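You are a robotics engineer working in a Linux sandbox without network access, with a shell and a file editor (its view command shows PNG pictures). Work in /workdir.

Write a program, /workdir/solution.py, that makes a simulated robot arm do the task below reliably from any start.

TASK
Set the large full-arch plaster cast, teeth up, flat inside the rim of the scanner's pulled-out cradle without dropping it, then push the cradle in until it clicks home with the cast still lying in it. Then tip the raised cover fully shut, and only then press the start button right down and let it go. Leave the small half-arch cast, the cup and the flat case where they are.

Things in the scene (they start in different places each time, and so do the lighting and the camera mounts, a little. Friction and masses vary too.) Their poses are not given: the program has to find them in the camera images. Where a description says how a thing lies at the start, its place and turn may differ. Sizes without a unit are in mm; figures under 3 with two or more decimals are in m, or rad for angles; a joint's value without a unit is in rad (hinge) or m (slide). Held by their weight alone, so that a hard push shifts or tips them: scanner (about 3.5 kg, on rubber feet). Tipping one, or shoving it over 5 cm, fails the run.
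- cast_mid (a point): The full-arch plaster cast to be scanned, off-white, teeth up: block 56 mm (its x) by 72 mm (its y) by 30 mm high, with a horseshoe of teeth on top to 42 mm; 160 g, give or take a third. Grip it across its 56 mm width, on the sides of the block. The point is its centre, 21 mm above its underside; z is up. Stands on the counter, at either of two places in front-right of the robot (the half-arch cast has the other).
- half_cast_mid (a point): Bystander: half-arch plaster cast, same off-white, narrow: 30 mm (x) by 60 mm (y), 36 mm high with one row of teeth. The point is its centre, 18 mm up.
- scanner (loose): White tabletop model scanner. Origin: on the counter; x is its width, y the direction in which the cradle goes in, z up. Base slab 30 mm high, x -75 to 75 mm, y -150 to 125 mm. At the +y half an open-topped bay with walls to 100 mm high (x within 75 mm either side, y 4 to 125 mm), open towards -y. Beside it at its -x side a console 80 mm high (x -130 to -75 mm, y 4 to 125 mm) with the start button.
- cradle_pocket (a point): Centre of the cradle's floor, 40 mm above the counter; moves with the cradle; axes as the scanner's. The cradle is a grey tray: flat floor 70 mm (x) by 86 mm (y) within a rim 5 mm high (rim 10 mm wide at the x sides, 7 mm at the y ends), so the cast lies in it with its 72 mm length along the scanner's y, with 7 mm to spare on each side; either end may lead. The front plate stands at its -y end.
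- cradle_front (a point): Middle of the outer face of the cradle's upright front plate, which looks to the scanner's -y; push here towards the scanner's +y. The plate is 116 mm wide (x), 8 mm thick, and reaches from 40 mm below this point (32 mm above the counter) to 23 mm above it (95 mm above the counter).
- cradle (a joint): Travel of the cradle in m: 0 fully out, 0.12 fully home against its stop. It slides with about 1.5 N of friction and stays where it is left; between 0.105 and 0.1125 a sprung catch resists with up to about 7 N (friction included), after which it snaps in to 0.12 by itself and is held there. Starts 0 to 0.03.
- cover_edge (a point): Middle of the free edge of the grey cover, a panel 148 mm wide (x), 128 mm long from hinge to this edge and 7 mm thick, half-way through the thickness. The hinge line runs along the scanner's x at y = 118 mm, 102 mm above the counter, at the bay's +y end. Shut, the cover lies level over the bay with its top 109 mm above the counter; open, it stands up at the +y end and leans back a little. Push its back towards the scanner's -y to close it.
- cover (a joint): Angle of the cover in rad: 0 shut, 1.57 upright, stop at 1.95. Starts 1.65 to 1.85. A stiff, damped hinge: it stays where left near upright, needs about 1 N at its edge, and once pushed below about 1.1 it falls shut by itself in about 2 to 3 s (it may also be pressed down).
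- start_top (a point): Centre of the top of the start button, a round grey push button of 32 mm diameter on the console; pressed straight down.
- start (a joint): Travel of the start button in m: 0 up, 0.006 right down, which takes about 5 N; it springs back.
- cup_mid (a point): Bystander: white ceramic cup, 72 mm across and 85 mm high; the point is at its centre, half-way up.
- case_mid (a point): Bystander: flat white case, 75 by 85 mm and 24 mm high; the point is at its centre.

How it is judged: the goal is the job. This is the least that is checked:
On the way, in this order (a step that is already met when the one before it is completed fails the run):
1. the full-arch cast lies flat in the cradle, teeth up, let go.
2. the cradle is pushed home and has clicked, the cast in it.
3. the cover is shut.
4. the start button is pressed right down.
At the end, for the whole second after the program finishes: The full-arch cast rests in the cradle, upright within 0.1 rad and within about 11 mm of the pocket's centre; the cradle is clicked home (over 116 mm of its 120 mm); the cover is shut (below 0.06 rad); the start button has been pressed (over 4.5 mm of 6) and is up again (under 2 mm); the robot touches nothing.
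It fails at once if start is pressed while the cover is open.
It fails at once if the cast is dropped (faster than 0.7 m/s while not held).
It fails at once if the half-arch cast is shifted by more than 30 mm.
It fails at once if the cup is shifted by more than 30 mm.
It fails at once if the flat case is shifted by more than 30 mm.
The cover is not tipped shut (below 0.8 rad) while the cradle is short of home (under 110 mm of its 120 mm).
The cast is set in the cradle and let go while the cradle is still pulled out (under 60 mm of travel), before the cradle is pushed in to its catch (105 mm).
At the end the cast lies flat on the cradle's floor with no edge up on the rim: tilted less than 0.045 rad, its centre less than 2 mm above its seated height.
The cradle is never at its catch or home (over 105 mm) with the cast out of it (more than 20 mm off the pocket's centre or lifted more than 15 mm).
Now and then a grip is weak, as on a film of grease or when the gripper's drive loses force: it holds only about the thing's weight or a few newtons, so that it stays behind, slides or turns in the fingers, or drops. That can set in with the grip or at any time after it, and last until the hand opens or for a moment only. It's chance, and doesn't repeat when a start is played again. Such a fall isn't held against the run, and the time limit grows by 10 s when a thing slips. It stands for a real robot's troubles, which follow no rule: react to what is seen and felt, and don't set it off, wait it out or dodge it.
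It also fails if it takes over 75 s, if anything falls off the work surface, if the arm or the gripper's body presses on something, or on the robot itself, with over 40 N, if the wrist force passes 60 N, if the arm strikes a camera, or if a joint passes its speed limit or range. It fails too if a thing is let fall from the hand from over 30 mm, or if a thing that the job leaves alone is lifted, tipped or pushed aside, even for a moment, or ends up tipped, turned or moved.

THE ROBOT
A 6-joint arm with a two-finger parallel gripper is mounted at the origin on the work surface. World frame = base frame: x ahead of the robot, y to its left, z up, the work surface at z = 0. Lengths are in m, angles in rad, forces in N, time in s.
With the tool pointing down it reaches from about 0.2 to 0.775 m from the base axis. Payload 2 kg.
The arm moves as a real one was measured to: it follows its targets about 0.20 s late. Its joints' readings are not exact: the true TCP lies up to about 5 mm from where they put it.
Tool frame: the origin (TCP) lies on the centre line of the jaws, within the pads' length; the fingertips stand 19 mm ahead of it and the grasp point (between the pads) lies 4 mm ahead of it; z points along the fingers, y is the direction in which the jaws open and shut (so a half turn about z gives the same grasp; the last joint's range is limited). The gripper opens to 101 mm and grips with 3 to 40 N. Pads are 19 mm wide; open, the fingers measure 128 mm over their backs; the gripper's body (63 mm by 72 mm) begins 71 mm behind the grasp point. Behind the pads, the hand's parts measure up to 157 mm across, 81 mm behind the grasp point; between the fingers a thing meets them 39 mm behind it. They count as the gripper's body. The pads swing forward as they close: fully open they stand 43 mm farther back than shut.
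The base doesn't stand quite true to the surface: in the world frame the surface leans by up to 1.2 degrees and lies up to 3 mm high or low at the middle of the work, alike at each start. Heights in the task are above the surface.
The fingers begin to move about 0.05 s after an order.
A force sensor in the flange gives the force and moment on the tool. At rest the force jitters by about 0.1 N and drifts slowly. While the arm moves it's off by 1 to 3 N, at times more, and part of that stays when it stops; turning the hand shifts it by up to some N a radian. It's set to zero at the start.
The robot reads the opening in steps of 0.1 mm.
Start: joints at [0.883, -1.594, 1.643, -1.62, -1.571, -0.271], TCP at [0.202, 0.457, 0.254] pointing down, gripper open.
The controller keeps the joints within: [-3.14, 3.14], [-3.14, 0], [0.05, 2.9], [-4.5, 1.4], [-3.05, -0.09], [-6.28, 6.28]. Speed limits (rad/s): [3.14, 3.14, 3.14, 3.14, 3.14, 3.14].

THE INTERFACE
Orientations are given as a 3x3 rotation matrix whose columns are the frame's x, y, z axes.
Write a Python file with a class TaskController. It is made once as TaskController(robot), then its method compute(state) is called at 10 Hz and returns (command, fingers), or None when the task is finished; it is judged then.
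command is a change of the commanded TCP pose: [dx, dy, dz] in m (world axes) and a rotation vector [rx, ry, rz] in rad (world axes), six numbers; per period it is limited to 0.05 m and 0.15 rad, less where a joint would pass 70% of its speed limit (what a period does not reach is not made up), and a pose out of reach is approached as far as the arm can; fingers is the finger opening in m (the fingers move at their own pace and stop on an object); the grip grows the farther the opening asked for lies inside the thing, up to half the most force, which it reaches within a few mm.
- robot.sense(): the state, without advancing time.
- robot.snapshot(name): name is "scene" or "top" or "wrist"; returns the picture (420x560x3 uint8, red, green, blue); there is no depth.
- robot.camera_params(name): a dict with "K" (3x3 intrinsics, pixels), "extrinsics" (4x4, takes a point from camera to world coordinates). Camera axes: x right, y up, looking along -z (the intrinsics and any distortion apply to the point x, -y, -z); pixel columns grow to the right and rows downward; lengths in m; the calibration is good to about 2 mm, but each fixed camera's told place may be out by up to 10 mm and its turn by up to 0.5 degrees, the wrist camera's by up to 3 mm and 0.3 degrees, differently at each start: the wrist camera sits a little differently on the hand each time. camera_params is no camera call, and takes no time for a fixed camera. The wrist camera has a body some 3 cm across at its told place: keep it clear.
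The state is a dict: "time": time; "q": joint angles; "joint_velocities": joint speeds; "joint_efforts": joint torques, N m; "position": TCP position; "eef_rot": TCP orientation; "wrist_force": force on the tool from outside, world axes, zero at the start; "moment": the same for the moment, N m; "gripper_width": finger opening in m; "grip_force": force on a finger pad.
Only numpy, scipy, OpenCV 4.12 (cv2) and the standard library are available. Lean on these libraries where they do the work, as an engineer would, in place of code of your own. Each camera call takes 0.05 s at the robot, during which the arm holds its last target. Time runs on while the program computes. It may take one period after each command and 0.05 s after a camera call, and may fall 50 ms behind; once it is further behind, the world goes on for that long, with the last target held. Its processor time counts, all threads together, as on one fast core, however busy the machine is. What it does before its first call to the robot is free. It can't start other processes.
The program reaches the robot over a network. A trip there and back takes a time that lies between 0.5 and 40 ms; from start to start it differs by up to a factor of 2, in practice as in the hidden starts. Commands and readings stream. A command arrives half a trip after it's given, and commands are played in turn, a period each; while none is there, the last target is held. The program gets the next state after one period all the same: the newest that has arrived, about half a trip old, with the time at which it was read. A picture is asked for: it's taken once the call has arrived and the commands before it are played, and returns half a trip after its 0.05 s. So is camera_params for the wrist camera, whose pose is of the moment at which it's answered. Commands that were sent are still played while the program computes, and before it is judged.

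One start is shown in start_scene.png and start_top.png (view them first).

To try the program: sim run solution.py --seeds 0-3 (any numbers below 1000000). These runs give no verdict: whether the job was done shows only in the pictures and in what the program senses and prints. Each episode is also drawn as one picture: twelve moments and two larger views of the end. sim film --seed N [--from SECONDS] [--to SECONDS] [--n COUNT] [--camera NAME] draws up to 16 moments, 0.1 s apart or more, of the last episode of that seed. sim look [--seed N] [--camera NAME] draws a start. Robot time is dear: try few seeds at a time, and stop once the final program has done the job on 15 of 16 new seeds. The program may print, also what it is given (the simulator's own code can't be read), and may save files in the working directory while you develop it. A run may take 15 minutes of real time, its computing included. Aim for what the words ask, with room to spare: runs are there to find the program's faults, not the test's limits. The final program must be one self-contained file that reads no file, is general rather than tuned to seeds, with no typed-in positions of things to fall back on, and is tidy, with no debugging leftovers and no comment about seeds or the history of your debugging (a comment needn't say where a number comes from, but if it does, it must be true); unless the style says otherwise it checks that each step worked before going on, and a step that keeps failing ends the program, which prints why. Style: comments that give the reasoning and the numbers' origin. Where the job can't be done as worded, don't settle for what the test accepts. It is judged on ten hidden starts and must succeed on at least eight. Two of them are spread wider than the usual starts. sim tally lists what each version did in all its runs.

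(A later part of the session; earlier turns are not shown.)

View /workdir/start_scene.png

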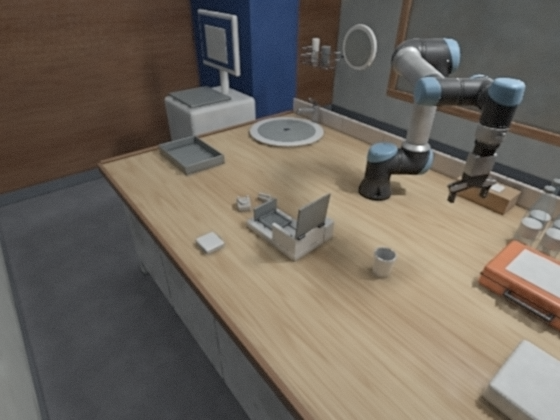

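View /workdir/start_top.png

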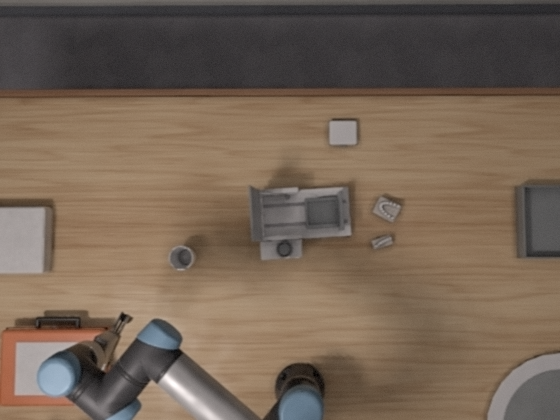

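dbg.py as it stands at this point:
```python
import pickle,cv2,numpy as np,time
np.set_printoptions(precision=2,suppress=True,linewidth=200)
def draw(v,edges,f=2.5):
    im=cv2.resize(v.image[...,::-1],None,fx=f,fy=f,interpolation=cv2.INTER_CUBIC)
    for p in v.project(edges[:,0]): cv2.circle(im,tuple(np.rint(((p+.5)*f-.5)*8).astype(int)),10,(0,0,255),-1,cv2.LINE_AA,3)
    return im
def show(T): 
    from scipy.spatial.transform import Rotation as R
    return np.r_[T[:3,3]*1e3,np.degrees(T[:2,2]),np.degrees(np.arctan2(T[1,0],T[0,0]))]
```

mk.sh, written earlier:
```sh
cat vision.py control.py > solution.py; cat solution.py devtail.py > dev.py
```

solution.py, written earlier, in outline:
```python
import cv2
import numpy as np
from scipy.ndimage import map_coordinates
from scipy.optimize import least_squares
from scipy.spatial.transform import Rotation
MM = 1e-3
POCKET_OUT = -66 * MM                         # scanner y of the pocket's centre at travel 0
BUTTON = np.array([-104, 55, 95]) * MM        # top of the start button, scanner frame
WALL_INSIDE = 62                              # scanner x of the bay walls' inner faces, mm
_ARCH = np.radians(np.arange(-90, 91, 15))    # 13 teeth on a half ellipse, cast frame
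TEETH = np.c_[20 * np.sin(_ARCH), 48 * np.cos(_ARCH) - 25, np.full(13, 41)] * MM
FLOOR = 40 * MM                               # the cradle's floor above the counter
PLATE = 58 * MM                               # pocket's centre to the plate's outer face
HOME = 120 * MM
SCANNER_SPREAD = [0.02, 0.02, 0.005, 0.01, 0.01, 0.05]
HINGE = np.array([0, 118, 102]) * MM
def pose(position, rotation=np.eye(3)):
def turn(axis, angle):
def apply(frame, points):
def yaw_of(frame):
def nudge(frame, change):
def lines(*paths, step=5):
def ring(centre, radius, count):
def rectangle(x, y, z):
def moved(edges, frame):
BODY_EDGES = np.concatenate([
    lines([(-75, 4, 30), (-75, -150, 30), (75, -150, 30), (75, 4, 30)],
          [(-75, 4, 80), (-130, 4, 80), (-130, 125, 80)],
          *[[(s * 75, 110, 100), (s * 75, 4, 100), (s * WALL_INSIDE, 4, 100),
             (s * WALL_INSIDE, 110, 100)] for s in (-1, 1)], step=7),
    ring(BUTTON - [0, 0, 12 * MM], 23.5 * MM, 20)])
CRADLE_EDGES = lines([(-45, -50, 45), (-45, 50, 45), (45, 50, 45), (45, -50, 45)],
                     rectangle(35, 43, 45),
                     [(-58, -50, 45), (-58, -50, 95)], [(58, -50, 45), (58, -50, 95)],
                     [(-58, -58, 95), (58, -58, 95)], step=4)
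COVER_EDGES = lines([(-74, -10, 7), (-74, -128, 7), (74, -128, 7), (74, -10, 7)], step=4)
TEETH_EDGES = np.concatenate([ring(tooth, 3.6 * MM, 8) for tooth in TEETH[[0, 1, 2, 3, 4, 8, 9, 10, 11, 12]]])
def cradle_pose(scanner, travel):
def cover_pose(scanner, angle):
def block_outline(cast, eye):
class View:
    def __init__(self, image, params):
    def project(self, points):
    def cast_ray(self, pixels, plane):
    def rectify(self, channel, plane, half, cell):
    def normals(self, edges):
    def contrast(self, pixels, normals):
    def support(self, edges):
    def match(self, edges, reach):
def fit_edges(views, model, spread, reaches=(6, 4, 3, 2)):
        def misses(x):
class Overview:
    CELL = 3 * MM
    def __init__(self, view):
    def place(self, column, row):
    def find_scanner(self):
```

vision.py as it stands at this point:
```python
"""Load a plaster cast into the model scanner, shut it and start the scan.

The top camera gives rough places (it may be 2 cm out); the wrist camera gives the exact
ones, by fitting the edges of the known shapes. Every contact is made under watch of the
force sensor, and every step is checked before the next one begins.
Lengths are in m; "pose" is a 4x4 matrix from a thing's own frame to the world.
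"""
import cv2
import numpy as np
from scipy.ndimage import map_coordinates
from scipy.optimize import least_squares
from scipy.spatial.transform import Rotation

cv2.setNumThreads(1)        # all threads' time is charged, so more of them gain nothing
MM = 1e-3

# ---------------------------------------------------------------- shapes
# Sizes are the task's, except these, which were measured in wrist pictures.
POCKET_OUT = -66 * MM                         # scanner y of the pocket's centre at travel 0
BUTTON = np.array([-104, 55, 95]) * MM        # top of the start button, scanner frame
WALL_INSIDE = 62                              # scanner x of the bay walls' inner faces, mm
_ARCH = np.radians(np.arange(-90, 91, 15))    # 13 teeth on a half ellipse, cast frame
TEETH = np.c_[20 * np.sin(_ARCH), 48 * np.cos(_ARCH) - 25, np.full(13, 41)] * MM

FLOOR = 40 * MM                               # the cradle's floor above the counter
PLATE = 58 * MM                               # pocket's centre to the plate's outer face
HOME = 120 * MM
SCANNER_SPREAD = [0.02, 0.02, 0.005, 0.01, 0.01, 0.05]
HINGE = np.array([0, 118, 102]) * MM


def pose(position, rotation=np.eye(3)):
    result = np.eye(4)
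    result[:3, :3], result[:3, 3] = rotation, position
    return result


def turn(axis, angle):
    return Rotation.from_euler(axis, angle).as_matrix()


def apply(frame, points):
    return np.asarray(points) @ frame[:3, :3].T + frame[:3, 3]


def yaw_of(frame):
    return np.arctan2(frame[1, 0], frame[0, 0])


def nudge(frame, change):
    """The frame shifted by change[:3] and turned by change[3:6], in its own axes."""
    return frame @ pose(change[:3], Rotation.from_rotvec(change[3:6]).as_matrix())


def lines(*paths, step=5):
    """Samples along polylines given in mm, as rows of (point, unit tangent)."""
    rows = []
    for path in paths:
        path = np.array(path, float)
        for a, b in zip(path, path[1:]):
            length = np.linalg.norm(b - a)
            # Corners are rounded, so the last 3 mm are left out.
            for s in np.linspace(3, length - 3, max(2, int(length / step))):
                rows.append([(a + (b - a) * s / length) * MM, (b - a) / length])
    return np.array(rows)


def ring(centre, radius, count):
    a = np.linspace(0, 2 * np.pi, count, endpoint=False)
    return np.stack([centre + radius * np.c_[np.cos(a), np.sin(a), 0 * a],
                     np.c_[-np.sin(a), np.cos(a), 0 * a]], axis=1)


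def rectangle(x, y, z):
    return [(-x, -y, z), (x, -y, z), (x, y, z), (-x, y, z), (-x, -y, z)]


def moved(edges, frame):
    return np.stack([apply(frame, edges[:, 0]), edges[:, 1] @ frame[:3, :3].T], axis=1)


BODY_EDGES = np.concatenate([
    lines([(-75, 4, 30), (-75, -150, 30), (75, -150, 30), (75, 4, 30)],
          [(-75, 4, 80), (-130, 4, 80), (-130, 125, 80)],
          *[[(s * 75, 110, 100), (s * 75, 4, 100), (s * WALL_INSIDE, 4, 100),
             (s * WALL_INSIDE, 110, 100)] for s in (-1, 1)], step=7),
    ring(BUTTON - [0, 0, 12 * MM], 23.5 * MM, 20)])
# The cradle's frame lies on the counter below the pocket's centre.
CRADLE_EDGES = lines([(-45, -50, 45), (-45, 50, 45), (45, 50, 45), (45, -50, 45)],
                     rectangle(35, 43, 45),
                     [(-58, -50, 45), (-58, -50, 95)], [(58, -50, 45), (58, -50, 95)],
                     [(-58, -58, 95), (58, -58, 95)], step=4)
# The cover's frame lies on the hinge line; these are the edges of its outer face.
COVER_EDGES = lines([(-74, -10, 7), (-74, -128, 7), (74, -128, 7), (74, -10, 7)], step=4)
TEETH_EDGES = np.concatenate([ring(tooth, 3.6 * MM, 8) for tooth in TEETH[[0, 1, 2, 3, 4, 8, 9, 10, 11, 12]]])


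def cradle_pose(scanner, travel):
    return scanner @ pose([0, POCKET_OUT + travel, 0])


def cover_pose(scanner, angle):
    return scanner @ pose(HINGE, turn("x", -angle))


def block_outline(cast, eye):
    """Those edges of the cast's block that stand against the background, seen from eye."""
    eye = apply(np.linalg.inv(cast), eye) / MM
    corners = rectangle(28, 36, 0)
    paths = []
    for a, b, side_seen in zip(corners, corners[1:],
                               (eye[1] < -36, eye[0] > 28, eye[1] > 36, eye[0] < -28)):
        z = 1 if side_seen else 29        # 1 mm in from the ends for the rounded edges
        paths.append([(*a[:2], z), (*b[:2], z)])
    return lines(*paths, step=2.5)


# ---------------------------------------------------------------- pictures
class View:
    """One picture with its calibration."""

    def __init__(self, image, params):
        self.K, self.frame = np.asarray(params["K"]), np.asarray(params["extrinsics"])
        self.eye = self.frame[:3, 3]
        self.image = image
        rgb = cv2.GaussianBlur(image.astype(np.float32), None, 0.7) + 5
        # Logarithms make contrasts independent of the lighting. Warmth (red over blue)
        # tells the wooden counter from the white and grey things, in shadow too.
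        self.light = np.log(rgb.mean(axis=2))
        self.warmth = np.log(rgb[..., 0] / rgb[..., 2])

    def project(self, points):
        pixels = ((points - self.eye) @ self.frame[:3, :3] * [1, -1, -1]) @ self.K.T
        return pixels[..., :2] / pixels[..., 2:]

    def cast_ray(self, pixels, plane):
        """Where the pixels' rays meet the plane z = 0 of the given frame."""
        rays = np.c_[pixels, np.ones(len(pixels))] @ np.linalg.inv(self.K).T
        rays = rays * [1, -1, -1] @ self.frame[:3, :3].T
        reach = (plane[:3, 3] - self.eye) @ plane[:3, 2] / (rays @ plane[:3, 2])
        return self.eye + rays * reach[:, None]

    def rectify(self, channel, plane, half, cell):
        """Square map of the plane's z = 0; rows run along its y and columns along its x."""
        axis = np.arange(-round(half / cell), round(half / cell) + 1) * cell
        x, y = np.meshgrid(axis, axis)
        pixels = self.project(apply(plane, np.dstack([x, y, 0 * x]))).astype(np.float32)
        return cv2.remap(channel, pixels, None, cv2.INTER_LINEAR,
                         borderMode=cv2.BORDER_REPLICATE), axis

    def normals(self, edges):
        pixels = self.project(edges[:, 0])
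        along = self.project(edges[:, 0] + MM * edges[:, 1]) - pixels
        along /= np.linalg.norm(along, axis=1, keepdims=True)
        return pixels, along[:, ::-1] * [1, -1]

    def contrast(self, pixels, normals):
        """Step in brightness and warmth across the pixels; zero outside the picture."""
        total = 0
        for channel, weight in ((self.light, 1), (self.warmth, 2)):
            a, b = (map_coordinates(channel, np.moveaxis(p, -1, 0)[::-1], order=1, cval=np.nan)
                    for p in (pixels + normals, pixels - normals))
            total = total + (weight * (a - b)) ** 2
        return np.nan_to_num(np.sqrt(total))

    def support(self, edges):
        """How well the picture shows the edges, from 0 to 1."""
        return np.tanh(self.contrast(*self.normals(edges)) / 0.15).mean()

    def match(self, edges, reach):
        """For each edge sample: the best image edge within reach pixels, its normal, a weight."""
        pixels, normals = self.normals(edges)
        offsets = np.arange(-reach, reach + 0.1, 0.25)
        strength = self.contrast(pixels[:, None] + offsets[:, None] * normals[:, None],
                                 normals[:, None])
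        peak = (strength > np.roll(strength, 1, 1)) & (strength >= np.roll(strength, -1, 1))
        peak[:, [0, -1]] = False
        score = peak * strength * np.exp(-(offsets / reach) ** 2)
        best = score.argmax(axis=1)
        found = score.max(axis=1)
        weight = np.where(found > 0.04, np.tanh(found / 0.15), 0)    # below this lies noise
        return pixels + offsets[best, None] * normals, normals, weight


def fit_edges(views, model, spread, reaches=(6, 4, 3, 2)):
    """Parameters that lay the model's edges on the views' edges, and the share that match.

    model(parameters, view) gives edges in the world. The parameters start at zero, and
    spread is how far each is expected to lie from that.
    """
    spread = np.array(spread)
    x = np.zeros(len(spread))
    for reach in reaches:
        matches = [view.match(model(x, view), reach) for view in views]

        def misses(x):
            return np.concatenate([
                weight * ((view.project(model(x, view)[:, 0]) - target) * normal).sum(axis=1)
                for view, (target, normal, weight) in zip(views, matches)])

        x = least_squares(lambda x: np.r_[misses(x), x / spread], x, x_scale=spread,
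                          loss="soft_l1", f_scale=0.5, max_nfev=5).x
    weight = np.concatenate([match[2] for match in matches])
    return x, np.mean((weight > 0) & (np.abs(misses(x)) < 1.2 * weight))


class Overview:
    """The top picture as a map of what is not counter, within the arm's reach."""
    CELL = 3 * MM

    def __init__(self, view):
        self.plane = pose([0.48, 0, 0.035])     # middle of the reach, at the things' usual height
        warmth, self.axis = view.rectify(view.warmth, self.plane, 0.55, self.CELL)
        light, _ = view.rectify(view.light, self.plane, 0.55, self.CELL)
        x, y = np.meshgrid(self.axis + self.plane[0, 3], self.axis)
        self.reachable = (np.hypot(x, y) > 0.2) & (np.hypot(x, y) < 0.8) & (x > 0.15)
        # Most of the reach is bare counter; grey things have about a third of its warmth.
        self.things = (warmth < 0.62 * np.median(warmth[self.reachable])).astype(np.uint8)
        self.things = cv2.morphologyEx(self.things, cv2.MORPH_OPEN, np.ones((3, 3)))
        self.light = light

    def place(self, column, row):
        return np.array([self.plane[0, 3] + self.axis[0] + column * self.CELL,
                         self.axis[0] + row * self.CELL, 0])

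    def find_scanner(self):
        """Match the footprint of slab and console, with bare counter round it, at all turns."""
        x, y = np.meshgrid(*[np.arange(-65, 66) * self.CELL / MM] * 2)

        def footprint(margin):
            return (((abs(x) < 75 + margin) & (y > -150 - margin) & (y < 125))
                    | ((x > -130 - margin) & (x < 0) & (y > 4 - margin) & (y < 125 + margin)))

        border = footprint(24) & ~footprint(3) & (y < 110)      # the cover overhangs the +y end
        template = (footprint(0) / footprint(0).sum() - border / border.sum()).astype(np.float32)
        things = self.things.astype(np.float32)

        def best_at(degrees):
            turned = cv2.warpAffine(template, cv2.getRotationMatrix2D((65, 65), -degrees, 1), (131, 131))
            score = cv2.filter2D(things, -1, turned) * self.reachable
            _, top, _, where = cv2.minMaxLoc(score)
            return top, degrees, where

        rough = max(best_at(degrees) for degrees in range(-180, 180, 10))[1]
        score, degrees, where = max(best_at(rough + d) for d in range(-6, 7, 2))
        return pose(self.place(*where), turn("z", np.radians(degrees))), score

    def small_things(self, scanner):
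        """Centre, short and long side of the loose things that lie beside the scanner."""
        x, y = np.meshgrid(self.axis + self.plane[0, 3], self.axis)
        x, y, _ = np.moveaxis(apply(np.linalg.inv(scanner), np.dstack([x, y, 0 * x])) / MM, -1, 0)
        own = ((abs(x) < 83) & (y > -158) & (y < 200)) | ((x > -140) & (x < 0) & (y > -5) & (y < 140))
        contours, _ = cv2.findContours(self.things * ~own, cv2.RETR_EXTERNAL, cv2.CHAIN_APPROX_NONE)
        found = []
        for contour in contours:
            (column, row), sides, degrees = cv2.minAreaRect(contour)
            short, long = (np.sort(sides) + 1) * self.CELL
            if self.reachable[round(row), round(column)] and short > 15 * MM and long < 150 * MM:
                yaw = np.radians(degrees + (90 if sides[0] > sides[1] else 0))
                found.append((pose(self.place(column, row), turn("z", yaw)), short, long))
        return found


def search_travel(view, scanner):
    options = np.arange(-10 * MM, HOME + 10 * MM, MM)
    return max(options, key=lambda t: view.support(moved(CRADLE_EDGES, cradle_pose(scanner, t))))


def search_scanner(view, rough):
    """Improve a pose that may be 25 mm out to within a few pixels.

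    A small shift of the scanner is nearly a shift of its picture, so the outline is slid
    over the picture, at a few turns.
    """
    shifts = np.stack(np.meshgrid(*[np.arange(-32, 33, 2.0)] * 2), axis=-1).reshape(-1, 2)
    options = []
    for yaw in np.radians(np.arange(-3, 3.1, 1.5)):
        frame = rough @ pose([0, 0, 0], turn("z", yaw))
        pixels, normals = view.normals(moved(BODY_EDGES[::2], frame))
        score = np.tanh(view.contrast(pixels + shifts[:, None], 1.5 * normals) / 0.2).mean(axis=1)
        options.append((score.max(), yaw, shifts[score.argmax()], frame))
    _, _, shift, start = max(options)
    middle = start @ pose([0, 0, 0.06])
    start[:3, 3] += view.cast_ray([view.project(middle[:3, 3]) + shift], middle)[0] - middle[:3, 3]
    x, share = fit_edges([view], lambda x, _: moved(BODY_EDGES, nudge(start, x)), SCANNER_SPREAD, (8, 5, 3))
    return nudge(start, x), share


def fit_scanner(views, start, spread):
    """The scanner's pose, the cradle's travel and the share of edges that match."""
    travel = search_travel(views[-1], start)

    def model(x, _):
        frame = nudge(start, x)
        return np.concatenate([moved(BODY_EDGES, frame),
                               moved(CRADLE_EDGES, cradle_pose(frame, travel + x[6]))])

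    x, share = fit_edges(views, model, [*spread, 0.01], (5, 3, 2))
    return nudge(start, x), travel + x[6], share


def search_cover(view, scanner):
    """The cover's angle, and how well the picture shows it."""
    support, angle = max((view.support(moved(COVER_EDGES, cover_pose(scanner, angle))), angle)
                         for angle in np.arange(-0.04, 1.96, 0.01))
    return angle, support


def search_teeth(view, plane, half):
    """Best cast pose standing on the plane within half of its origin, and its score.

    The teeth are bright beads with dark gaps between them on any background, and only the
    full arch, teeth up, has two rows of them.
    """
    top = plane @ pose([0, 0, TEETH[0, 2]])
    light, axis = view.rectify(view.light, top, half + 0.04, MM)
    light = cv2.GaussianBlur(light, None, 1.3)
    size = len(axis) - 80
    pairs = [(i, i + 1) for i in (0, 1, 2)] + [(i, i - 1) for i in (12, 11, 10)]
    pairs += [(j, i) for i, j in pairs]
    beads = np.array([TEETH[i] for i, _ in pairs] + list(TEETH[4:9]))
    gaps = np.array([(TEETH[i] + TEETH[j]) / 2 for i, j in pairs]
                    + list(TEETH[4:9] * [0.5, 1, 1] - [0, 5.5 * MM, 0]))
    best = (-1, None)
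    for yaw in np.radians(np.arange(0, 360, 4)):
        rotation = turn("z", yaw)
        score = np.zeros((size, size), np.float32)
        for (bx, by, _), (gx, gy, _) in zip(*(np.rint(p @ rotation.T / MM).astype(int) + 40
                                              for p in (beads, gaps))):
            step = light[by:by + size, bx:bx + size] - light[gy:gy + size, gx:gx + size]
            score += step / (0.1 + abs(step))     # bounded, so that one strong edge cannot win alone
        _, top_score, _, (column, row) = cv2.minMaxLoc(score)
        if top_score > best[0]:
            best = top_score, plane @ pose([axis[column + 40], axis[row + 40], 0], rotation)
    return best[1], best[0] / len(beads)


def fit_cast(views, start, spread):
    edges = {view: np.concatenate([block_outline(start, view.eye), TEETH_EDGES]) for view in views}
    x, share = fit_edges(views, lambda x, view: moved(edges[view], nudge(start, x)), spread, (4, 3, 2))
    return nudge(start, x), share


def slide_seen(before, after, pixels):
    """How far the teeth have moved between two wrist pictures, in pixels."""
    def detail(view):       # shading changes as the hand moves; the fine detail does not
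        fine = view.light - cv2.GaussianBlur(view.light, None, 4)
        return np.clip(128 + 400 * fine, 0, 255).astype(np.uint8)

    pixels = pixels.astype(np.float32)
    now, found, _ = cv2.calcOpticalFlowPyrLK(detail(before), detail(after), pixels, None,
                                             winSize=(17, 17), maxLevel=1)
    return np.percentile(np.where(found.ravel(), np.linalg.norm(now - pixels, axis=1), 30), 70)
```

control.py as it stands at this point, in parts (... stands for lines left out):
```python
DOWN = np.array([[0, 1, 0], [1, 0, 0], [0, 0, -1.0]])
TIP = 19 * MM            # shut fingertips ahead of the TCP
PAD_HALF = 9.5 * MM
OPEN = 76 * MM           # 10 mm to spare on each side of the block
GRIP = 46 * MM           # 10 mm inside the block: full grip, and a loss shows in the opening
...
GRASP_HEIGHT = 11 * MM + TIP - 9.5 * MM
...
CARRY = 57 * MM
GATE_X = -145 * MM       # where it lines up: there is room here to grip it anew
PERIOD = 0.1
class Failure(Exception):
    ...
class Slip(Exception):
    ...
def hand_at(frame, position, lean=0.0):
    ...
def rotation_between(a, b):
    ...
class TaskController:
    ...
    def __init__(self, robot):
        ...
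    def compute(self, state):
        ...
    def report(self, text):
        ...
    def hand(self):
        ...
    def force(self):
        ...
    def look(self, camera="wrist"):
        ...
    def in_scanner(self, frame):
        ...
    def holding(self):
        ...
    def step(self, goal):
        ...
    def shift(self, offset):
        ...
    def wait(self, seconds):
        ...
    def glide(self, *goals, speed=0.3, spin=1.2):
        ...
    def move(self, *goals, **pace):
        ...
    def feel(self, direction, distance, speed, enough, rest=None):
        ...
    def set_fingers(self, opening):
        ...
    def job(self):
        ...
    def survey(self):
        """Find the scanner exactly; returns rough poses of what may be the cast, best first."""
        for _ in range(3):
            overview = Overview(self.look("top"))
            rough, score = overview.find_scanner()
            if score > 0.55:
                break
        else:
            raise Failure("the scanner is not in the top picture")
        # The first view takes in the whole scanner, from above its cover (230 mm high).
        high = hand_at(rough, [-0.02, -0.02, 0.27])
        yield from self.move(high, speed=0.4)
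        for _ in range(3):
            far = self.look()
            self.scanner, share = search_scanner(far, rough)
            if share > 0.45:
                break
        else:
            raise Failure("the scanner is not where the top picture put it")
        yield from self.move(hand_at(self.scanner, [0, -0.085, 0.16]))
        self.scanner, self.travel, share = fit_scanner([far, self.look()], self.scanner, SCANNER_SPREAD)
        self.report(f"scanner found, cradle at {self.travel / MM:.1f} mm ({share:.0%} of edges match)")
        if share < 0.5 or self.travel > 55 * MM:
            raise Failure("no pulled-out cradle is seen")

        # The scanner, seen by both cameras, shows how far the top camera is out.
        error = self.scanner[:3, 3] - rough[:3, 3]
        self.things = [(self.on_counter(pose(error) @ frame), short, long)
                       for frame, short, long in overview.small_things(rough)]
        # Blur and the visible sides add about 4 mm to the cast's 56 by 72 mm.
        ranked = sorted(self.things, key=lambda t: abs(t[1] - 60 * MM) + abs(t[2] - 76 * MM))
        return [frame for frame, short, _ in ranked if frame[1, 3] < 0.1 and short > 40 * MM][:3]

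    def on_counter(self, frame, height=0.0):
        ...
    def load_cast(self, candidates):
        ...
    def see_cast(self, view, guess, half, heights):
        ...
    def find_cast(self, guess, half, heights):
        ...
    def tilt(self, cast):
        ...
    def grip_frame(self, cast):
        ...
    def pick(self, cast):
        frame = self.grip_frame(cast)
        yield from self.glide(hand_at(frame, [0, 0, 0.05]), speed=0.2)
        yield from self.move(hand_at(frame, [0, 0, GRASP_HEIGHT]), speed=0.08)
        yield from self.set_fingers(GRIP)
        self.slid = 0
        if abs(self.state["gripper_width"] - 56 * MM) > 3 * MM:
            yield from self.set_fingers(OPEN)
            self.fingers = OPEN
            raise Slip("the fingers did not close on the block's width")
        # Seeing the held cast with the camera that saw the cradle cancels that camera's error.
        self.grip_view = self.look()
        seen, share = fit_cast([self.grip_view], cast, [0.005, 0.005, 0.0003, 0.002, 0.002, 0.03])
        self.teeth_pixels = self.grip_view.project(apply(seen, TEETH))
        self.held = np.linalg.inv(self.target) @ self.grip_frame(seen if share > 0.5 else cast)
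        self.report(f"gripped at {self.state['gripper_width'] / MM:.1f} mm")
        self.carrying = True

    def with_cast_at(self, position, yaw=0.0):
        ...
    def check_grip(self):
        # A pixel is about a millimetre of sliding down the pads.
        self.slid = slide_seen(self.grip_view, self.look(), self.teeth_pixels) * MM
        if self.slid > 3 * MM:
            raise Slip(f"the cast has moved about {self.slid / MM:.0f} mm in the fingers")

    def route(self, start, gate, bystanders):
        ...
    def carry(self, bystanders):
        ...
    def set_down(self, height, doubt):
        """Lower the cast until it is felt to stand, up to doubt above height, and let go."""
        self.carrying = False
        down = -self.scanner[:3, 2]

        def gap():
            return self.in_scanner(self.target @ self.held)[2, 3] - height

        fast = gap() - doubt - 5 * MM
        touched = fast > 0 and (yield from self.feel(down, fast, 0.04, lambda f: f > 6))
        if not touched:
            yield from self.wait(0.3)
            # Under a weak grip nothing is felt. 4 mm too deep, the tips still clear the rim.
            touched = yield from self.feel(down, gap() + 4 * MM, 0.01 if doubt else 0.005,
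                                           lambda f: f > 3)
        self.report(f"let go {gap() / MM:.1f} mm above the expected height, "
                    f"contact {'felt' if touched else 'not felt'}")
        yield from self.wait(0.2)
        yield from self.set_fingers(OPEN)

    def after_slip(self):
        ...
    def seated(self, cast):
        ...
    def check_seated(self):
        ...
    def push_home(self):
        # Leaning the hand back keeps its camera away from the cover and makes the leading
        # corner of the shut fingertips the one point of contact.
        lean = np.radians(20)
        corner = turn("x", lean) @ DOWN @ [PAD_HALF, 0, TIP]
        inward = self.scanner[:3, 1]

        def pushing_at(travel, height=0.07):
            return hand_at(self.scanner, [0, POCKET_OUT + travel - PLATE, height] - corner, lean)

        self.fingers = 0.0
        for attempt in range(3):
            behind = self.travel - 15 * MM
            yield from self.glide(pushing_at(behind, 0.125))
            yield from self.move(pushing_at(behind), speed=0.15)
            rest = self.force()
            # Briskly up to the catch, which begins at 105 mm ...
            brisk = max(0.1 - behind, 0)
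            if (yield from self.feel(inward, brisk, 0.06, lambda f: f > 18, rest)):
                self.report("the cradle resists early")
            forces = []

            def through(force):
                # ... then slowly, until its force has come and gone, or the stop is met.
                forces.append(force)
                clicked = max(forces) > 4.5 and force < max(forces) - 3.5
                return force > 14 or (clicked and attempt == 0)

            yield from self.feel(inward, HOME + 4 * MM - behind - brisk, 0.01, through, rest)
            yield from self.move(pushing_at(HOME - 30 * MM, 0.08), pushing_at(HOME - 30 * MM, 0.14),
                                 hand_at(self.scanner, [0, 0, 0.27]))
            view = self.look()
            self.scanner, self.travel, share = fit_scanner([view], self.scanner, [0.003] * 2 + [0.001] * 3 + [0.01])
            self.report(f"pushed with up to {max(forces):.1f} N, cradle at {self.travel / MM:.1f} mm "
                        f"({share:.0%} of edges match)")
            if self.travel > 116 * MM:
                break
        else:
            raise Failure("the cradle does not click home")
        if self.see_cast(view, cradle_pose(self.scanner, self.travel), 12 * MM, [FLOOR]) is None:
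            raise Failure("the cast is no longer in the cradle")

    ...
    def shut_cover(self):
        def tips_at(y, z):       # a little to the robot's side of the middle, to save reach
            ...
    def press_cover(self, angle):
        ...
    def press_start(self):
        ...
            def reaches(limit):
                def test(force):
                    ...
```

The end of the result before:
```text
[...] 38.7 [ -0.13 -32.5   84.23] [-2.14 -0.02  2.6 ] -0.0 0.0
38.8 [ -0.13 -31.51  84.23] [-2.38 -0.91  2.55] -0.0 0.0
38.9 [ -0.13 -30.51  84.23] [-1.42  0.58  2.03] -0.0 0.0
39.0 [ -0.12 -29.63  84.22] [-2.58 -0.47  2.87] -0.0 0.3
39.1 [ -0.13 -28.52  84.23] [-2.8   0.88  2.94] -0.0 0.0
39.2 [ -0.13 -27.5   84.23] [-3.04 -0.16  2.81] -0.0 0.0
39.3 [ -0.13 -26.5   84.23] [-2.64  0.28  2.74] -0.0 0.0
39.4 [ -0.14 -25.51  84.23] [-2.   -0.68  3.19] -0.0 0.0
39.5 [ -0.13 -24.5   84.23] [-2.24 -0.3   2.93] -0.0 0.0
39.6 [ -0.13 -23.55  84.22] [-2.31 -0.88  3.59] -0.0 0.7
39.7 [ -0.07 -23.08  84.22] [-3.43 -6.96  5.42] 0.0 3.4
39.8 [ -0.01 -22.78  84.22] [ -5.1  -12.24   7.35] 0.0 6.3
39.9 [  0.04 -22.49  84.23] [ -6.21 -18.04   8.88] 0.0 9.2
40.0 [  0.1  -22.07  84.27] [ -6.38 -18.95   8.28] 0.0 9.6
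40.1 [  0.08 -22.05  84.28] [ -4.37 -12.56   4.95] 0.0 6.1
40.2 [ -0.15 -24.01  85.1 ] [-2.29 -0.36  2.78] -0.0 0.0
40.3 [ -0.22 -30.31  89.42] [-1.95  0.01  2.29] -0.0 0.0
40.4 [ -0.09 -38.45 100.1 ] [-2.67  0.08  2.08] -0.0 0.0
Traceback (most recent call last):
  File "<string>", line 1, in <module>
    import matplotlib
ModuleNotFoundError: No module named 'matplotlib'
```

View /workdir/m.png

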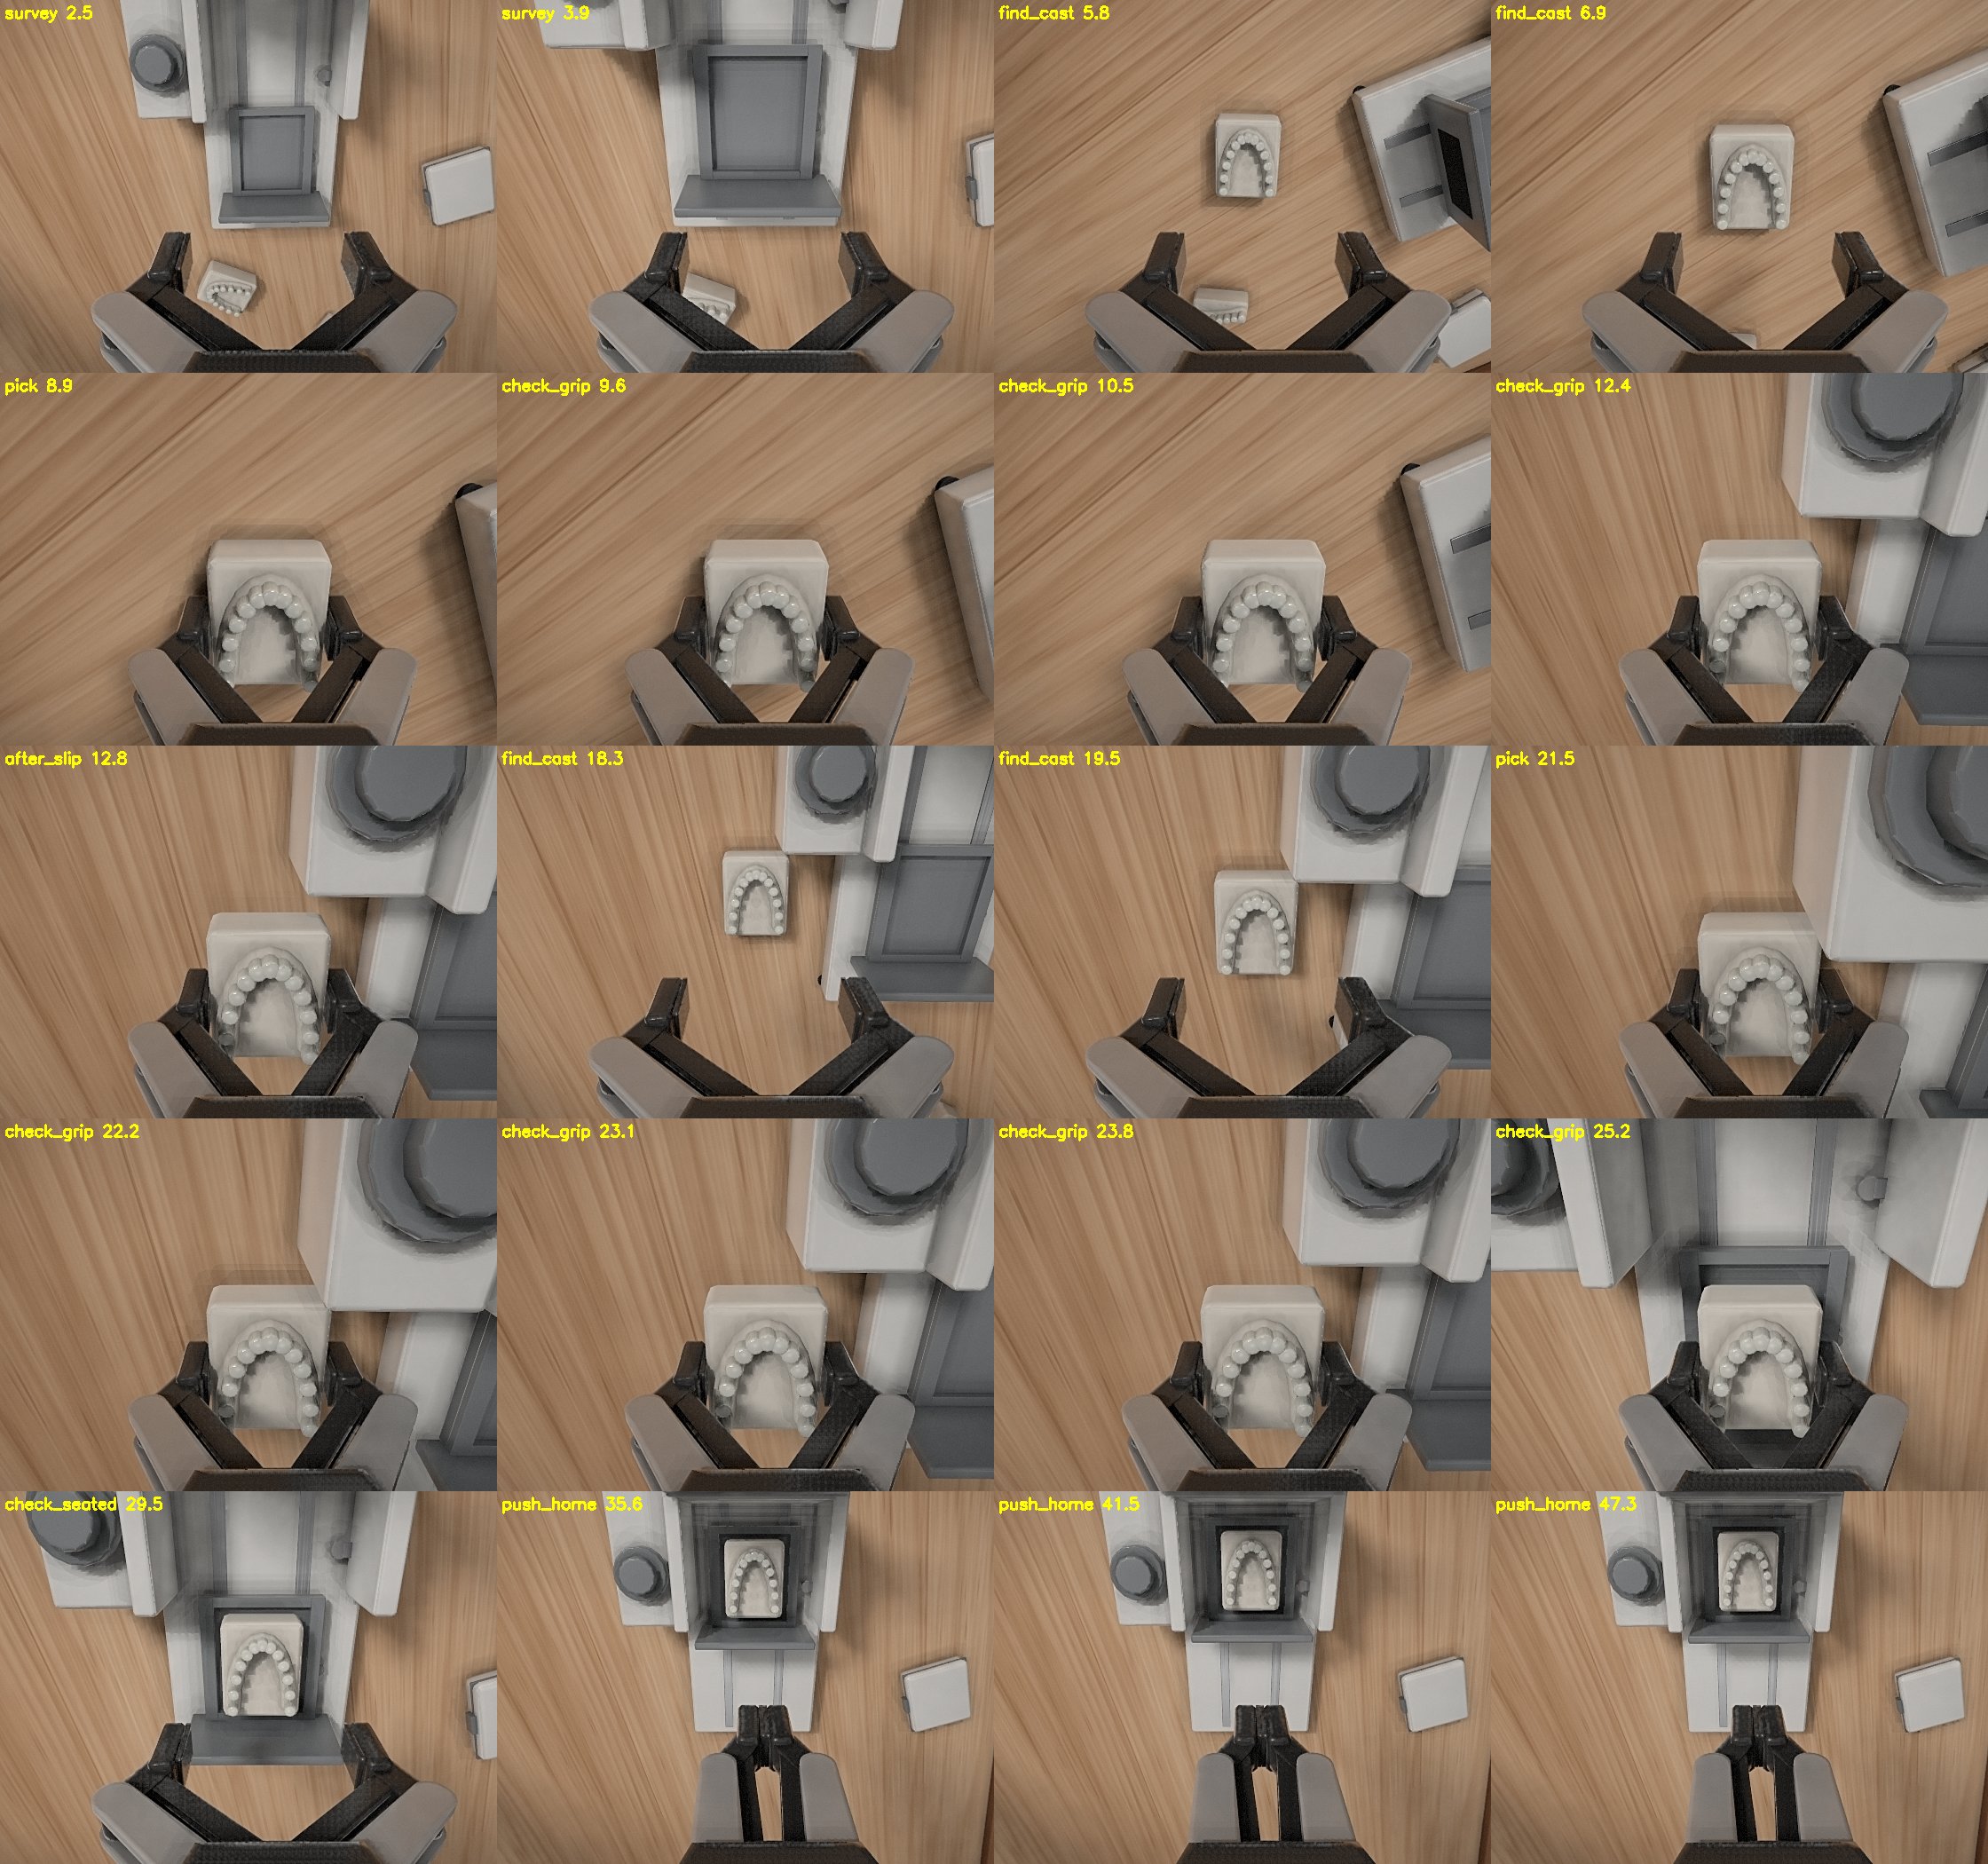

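```bash
cd /workdir; cat > t4.py <<'E'
from solution import *; from dbg import *
import sys
L,T,S=pickle.load(open(sys.argv[1],'rb'))
V=[(l[4],View(l[1],l[2]),l[3]) for l in L]
def detail(view):
    fine = view.light - cv2.GaussianBlur(view.light, None, 4)
    return np.clip(128 + 400 * fine, 0, 255).astype(np.uint8)
out=[]
for i,(fn,v,st) in enumerate(V):
    if fn=='pick':
        C,_=search_teeth(v,pose([*st['position'][:2],-.003]),.02);C,sh=fit_cast([v],C,[0.005, 0.005, 0.0003, 0.002, 0.002, 0.03]);ref=v;px=v.project(apply(C,TEETH)).astype('f4')
        out.append(draw(v,moved(np.concatenate([block_outline(C,v.eye),TEETH_EDGES]),C),3)[520:1120,650:1150])
        vs=[V[i-2][1],V[i-1][1],v]
        ed={w:block_outline(C,w.eye) for w in vs}
        def model(x,w):
            a=ed[w].copy();a[:,0,:2]-=np.sign(a[:,0,:2])*x[6];b=TEETH_EDGES.copy();b[:,0]+=[0,x[7],x[8]]
            return moved(np.concatenate([a,b]),nudge(C,x))
        x,sh=fit_edges(vs,model,[.005,.005,.005,.02,.02,.05,.003,.003,.003]);print(show(nudge(C,x)),x[6:]*1e3,sh)
    if fn in('check_grip','after_slip'):
        n,f,_=cv2.calcOpticalFlowPyrLK(detail(ref),detail(v),px,None,winSize=(17,17),maxLevel=1);print(np.linalg.norm(n-px,axis=1))
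        if len(out)<5: out.append(cv2.resize(v.image[...,::-1],None,fx=3,fy=3,interpolation=cv2.INTER_CUBIC)[520:1120,650:1150])
cv2.imwrite('m.png',np.hstack(out[:4]))
E
python3 t4.py d/r_17992173387.pkl
```

View /workdir/m.png

```text
[ 490.41 -212.53    0.39    0.74   -0.61   54.44] [0.73 2.96 2.64] 0.762962962962963
[0.06 0.04 0.05 0.09 0.04 0.04 0.05 0.07 0.07 0.06 0.01 0.04 0.05]
[0.02 0.04 0.03 0.07 0.05 0.09 0.09 0.08 0.07 0.07 0.04 0.06 0.03]
[12.87  1.    0.88  8.13  0.49  0.9   0.1   0.66  0.49  0.52  0.41  2.52  3.54]
[12.9   1.36  0.91  8.23  0.58  1.02  0.13  0.64  0.49  0.49  1.07  2.57  3.27]
[448.06   8.31   0.26  -0.37  -1.03 -10.01] [0.72 2.18 1.86] 0.7888888888888889
[0.44 0.08 0.07 0.13 0.07 0.05 0.08 0.02 0.09 0.05 0.04 0.07 0.04]
[0.44 0.06 0.11 0.06 0.04 0.06 0.09 0.06 0.12 0.18 0.01 0.11 0.08]
[0.57 0.03 0.05 0.12 0.04 0.06 0.07 0.19 0.09 0.17 0.02 0.11 0.13]
[0.61 0.21 0.1  0.15 0.16 0.09 0.12 0.03 0.14 0.16 0.15 0.1  0.27]
```

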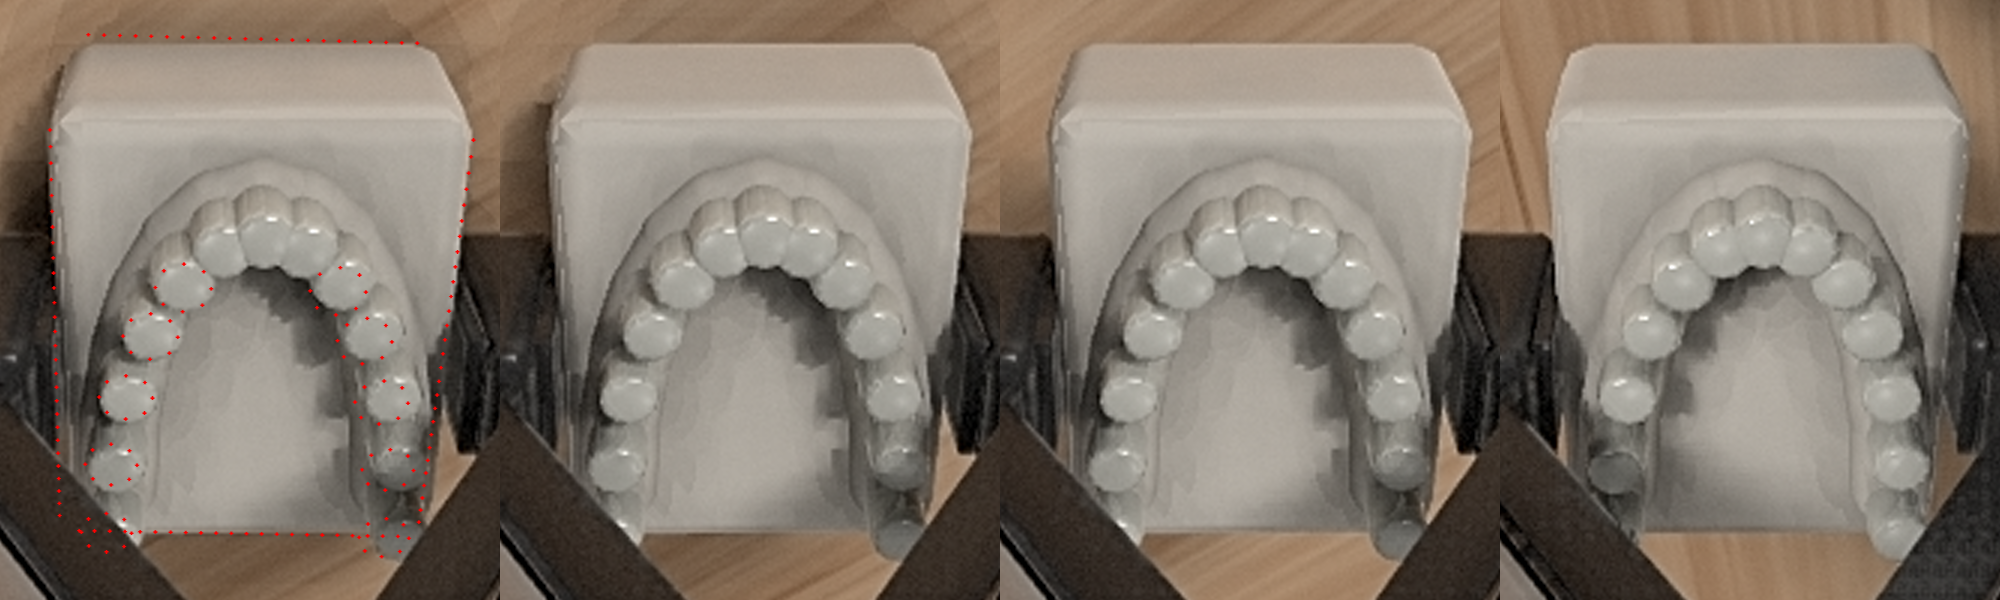

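```bash
cd /workdir; python3 - <<'E'
s=open('vision.py').read()
s=s.replace("POCKET_OUT = -66","POCKET_OUT = -70").replace("- 25, np.full(13, 41)]","- 23.5, np.full(13, 41.5)]")
s=s.replace("corners = rectangle(28, 36, 0)\n","corners = rectangle(27.3, 35.3, 0)        # its edges are rounded, so it looks smaller\n").replace("z = 1 if side_seen else 29        # 1 mm in from the ends for the rounded edges","z = 0.7 if side_seen else 29.3")
a=s.index("    pixels = pixels.astype(np.float32)\n    now")
s=s[:a]+'''    (left, top), (right, bottom) = pixels.min(axis=0).astype(int) - 5, pixels.max(axis=0).astype(int)
    likeness = cv2.matchTemplate(detail(after)[top - 30:bottom + 30, left - 30:right + 30],
                                 detail(before)[top:bottom, left:right], cv2.TM_CCOEFF_NORMED)
    _, best, _, (column, row) = cv2.minMaxLoc(likeness)
    return np.hypot(column - 30, row - 30) if best > 0.3 else 30
'''
open('vision.py','w').write(s)
s=open('control.py').read()
s=s.replace("if self.slid > 3 * MM","if self.slid > 2.5 * MM")
a=s.index("            # Briskly up");b=s.index("            yield from self.move(pushing_at(HOME - 30")
s=s[:a]+'''            # Briskly up to the catch, which begins at 105 mm ...
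            brisk = max(0.1 - behind, 0)
            if (yield from self.feel(inward, brisk, 0.06, lambda f: f > 18, rest)):
                raise Failure("the cradle is jammed")
            forces = []

            def at_stop(force):
                # ... then slowly on to the stop, since friction can hold the cradle just past
                # the catch. The stop is the second rise in force, or one too high for the catch.
                forces.append(force)
                since_peak = forces[int(np.argmax(forces[:12])):]
                beyond = self.in_scanner(self.hand())[1, 3] > self.in_scanner(pushing_at(0.115))[1, 3]
                return force > 20 or (beyond and force > min(since_peak) + 4.5)

            if not (yield from self.feel(inward, 0.115 - behind - brisk, 0.012, at_stop, rest)):
                yield from self.feel(inward, 12 * MM, 0.007, at_stop, rest)
'''+s[b:]
s=s.replace('''                since_peak = forces[int(np.argmax(forces[:12])):]
''','').replace("force > min(since_peak) + 4.5","force > min(forces[-5:]) + 4.5").replace("The stop is the second rise in force, or one too high for the catch.","The stop is a rise in force beyond the catch, or one too high for it.")
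s=s.replace("            yield from self.set_fingers(OPEN)\n            self.fingers = OPEN\n","")
s=s.replace("for attempt in range(3):","for _ in range(3):")
open('control.py','w').write(s)
E
sh mk.sh; cat > t5.py <<'E'
from solution import *; from dbg import *
import sys
for f in sys.argv[1:]:
  L,T,S=pickle.load(open(f,'rb'))
  for c,im,cp,st,fn,s in L:
    v=View(im,cp)
    if fn=='pick':
        C,_=search_teeth(v,pose([*st['position'][:2],st['position'][2]-.0205]),.02);ref=v;px=v.project(apply(C,TEETH))
    if fn in('check_grip','after_slip'): print(slide_seen(ref,v,px),end=' ')
  print()
E
python3 t5.py d/r_17992173387.pkl;  sim run dev.py --seeds 1-3
```

```text
0.0 0.0 0.0 0.0 0.0 0.0 0.0 0.0 
seed 1: ran (52.88 s, 0.35 s of it while the program computed)
  peaks (forces smoothed over 0.04 s; joint_speed as a share of its limit): {'wrist_N': 14.47, 'joint_speed': 0.38}
  printed:
    d/r_17992175235.pkl
      3.9 s  scanner found, cradle at 8.8 mm (76% of edges match)
      6.1 s  teeth score 0.77, 94% of edges match
      7.2 s  cast at [ 398. -360.    1.] mm (88% of edges match)
      9.2 s  gripped at 55.5 mm
       held [ 0.4 -1.3 20.4] [ 0.   0.  -0.5] cast in scanner [-258.9 -348.    -2.3] tilt 0.059 scanner [ 5.878e+02  3.040e+01 -3.000e-01] [-0.3   0.66 10.72]
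       slid 0.00 gf 21.4
       slid 0.00 gf 21.4
       slid 0.00 gf 21.4
       slid 0.00 gf 21.4
     15.3 s  let go 4.8 mm above the expected height, contact felt
     17.0 s  teeth score 0.77, 89% of edges match
     17.0 s  cast [-1.  -2.4 42.9] mm in the cradle, 4.5 mm from the rim
     24.6 s  pushed with up to 14.9 N, cradle at 119.6 mm (75% of edges match)
     24.6 s  teeth score 0.78, 96% of edges match
     34.2 s  the cover stays at 0.05 rad
     42.9 s  the cover stays at 0.05 rad
     51.5 s  the cover stays at 0.05 rad
     51.5 s  giving up: the cover does not shut
seed 2: ran (45.34 s, 0.32 s of it while the program computed)
  peaks (forces smoothed over 0.04 s; joint_speed as a share of its limit): {'wrist_N': 20.03, 'joint_speed': 0.33}
  printed:
    d/r_17992175239.pkl
      3.5 s  scanner found, cradle at 17.0 mm (71% of edges match)
      6.2 s  teeth score 0.82, 93% of edges match
      7.3 s  cast at [ 475. -412.   -2.] mm (87% of edges match)
      9.3 s  gripped at 55.5 mm
       held [-0.9  1.  20.7] [-0.  -0.   0.1] cast in scanner [ 6.240e+01 -5.729e+02  2.000e-01] tilt 0.018 scanner [ 5.033e+02  1.633e+02 -2.000e-01] [-0.25 -0.17 -9.07]
       slid 0.00 gf 22.2
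       slid 0.00 gf 22.2
       slid 0.00 gf 22.2
       slid 0.00 gf 22.2
     17.8 s  let go 1.1 mm above the expected height, contact felt
     19.5 s  teeth score 0.81, 94% of edges match
     19.5 s  cast [ 0.3  0.8 41.7] mm in the cradle, 6.2 mm from the rim
     27.3 s  pushed with up to 13.0 N, cradle at 120.1 mm (81% of edges match)
     27.3 s  teeth score 0.84, 92% of edges match
     33.0 s  cover shut (-0.02 rad)
     37.0 s  button: 1.0 mm of give, up to 11.3 N
     40.5 s  button: 1.0 mm of give, up to 10.4 N
     44.0 s  button: 2.2 mm of give, up to 11.6 N
     44.0 s  done
seed 3: ran (55.02 s, 0.42 s of it while the program computed)
  peaks (forces smoothed over 0.04 s; joint_speed as a share of its limit): {'wrist_N': 11.89, 'joint_speed': 0.35}
  printed:
    d/r_17992175235.pkl
      3.8 s  scanner found, cradle at 16.1 mm (76% of edges match)
      5.8 s  teeth score 0.84, 97% of edges match
      7.0 s  cast at [ 483. -220.   -1.] mm (92% of edges match)
      9.0 s  gripped at 55.5 mm
       held [-0.7  0.3 20.6] [ 0.  -0.  -0.1] cast in scanner [-151.7 -322.1   -3.6] tilt 0.025 scanner [623.5 107.3   2. ] [-0.44  0.31  2.  ]
       slid 0.00 gf 21.2
       slid 0.00 gf 21.2
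       slid 0.00 gf 21.2
       slid 0.00 gf 21.2
     16.1 s  let go 0.4 mm above the expected height, contact felt
     17.8 s  teeth score 0.77, 87% of edges match
     17.8 s  cast [-0.2  1.2 42.3] mm in the cradle, 5.7 mm from the rim
     25.0 s  pushed with up to 7.4 N, cradle at 122.6 mm (77% of edges match)
     25.0 s  teeth score 0.80, 94% of edges match
     34.9 s  the cover stays at -0.03 rad
     44.3 s  the cover stays at -0.03 rad
     53.7 s  the cover stays at -0.03 rad
     53.7 s  giving up: the cover does not shut
seed 1 drawn, picture: /workdir/pics/film_7_1.png
seed 2 drawn, picture: /workdir/pics/film_7_2.png
seed 3 drawn, picture: /workdir/pics/film_7_3.png
3 run
```

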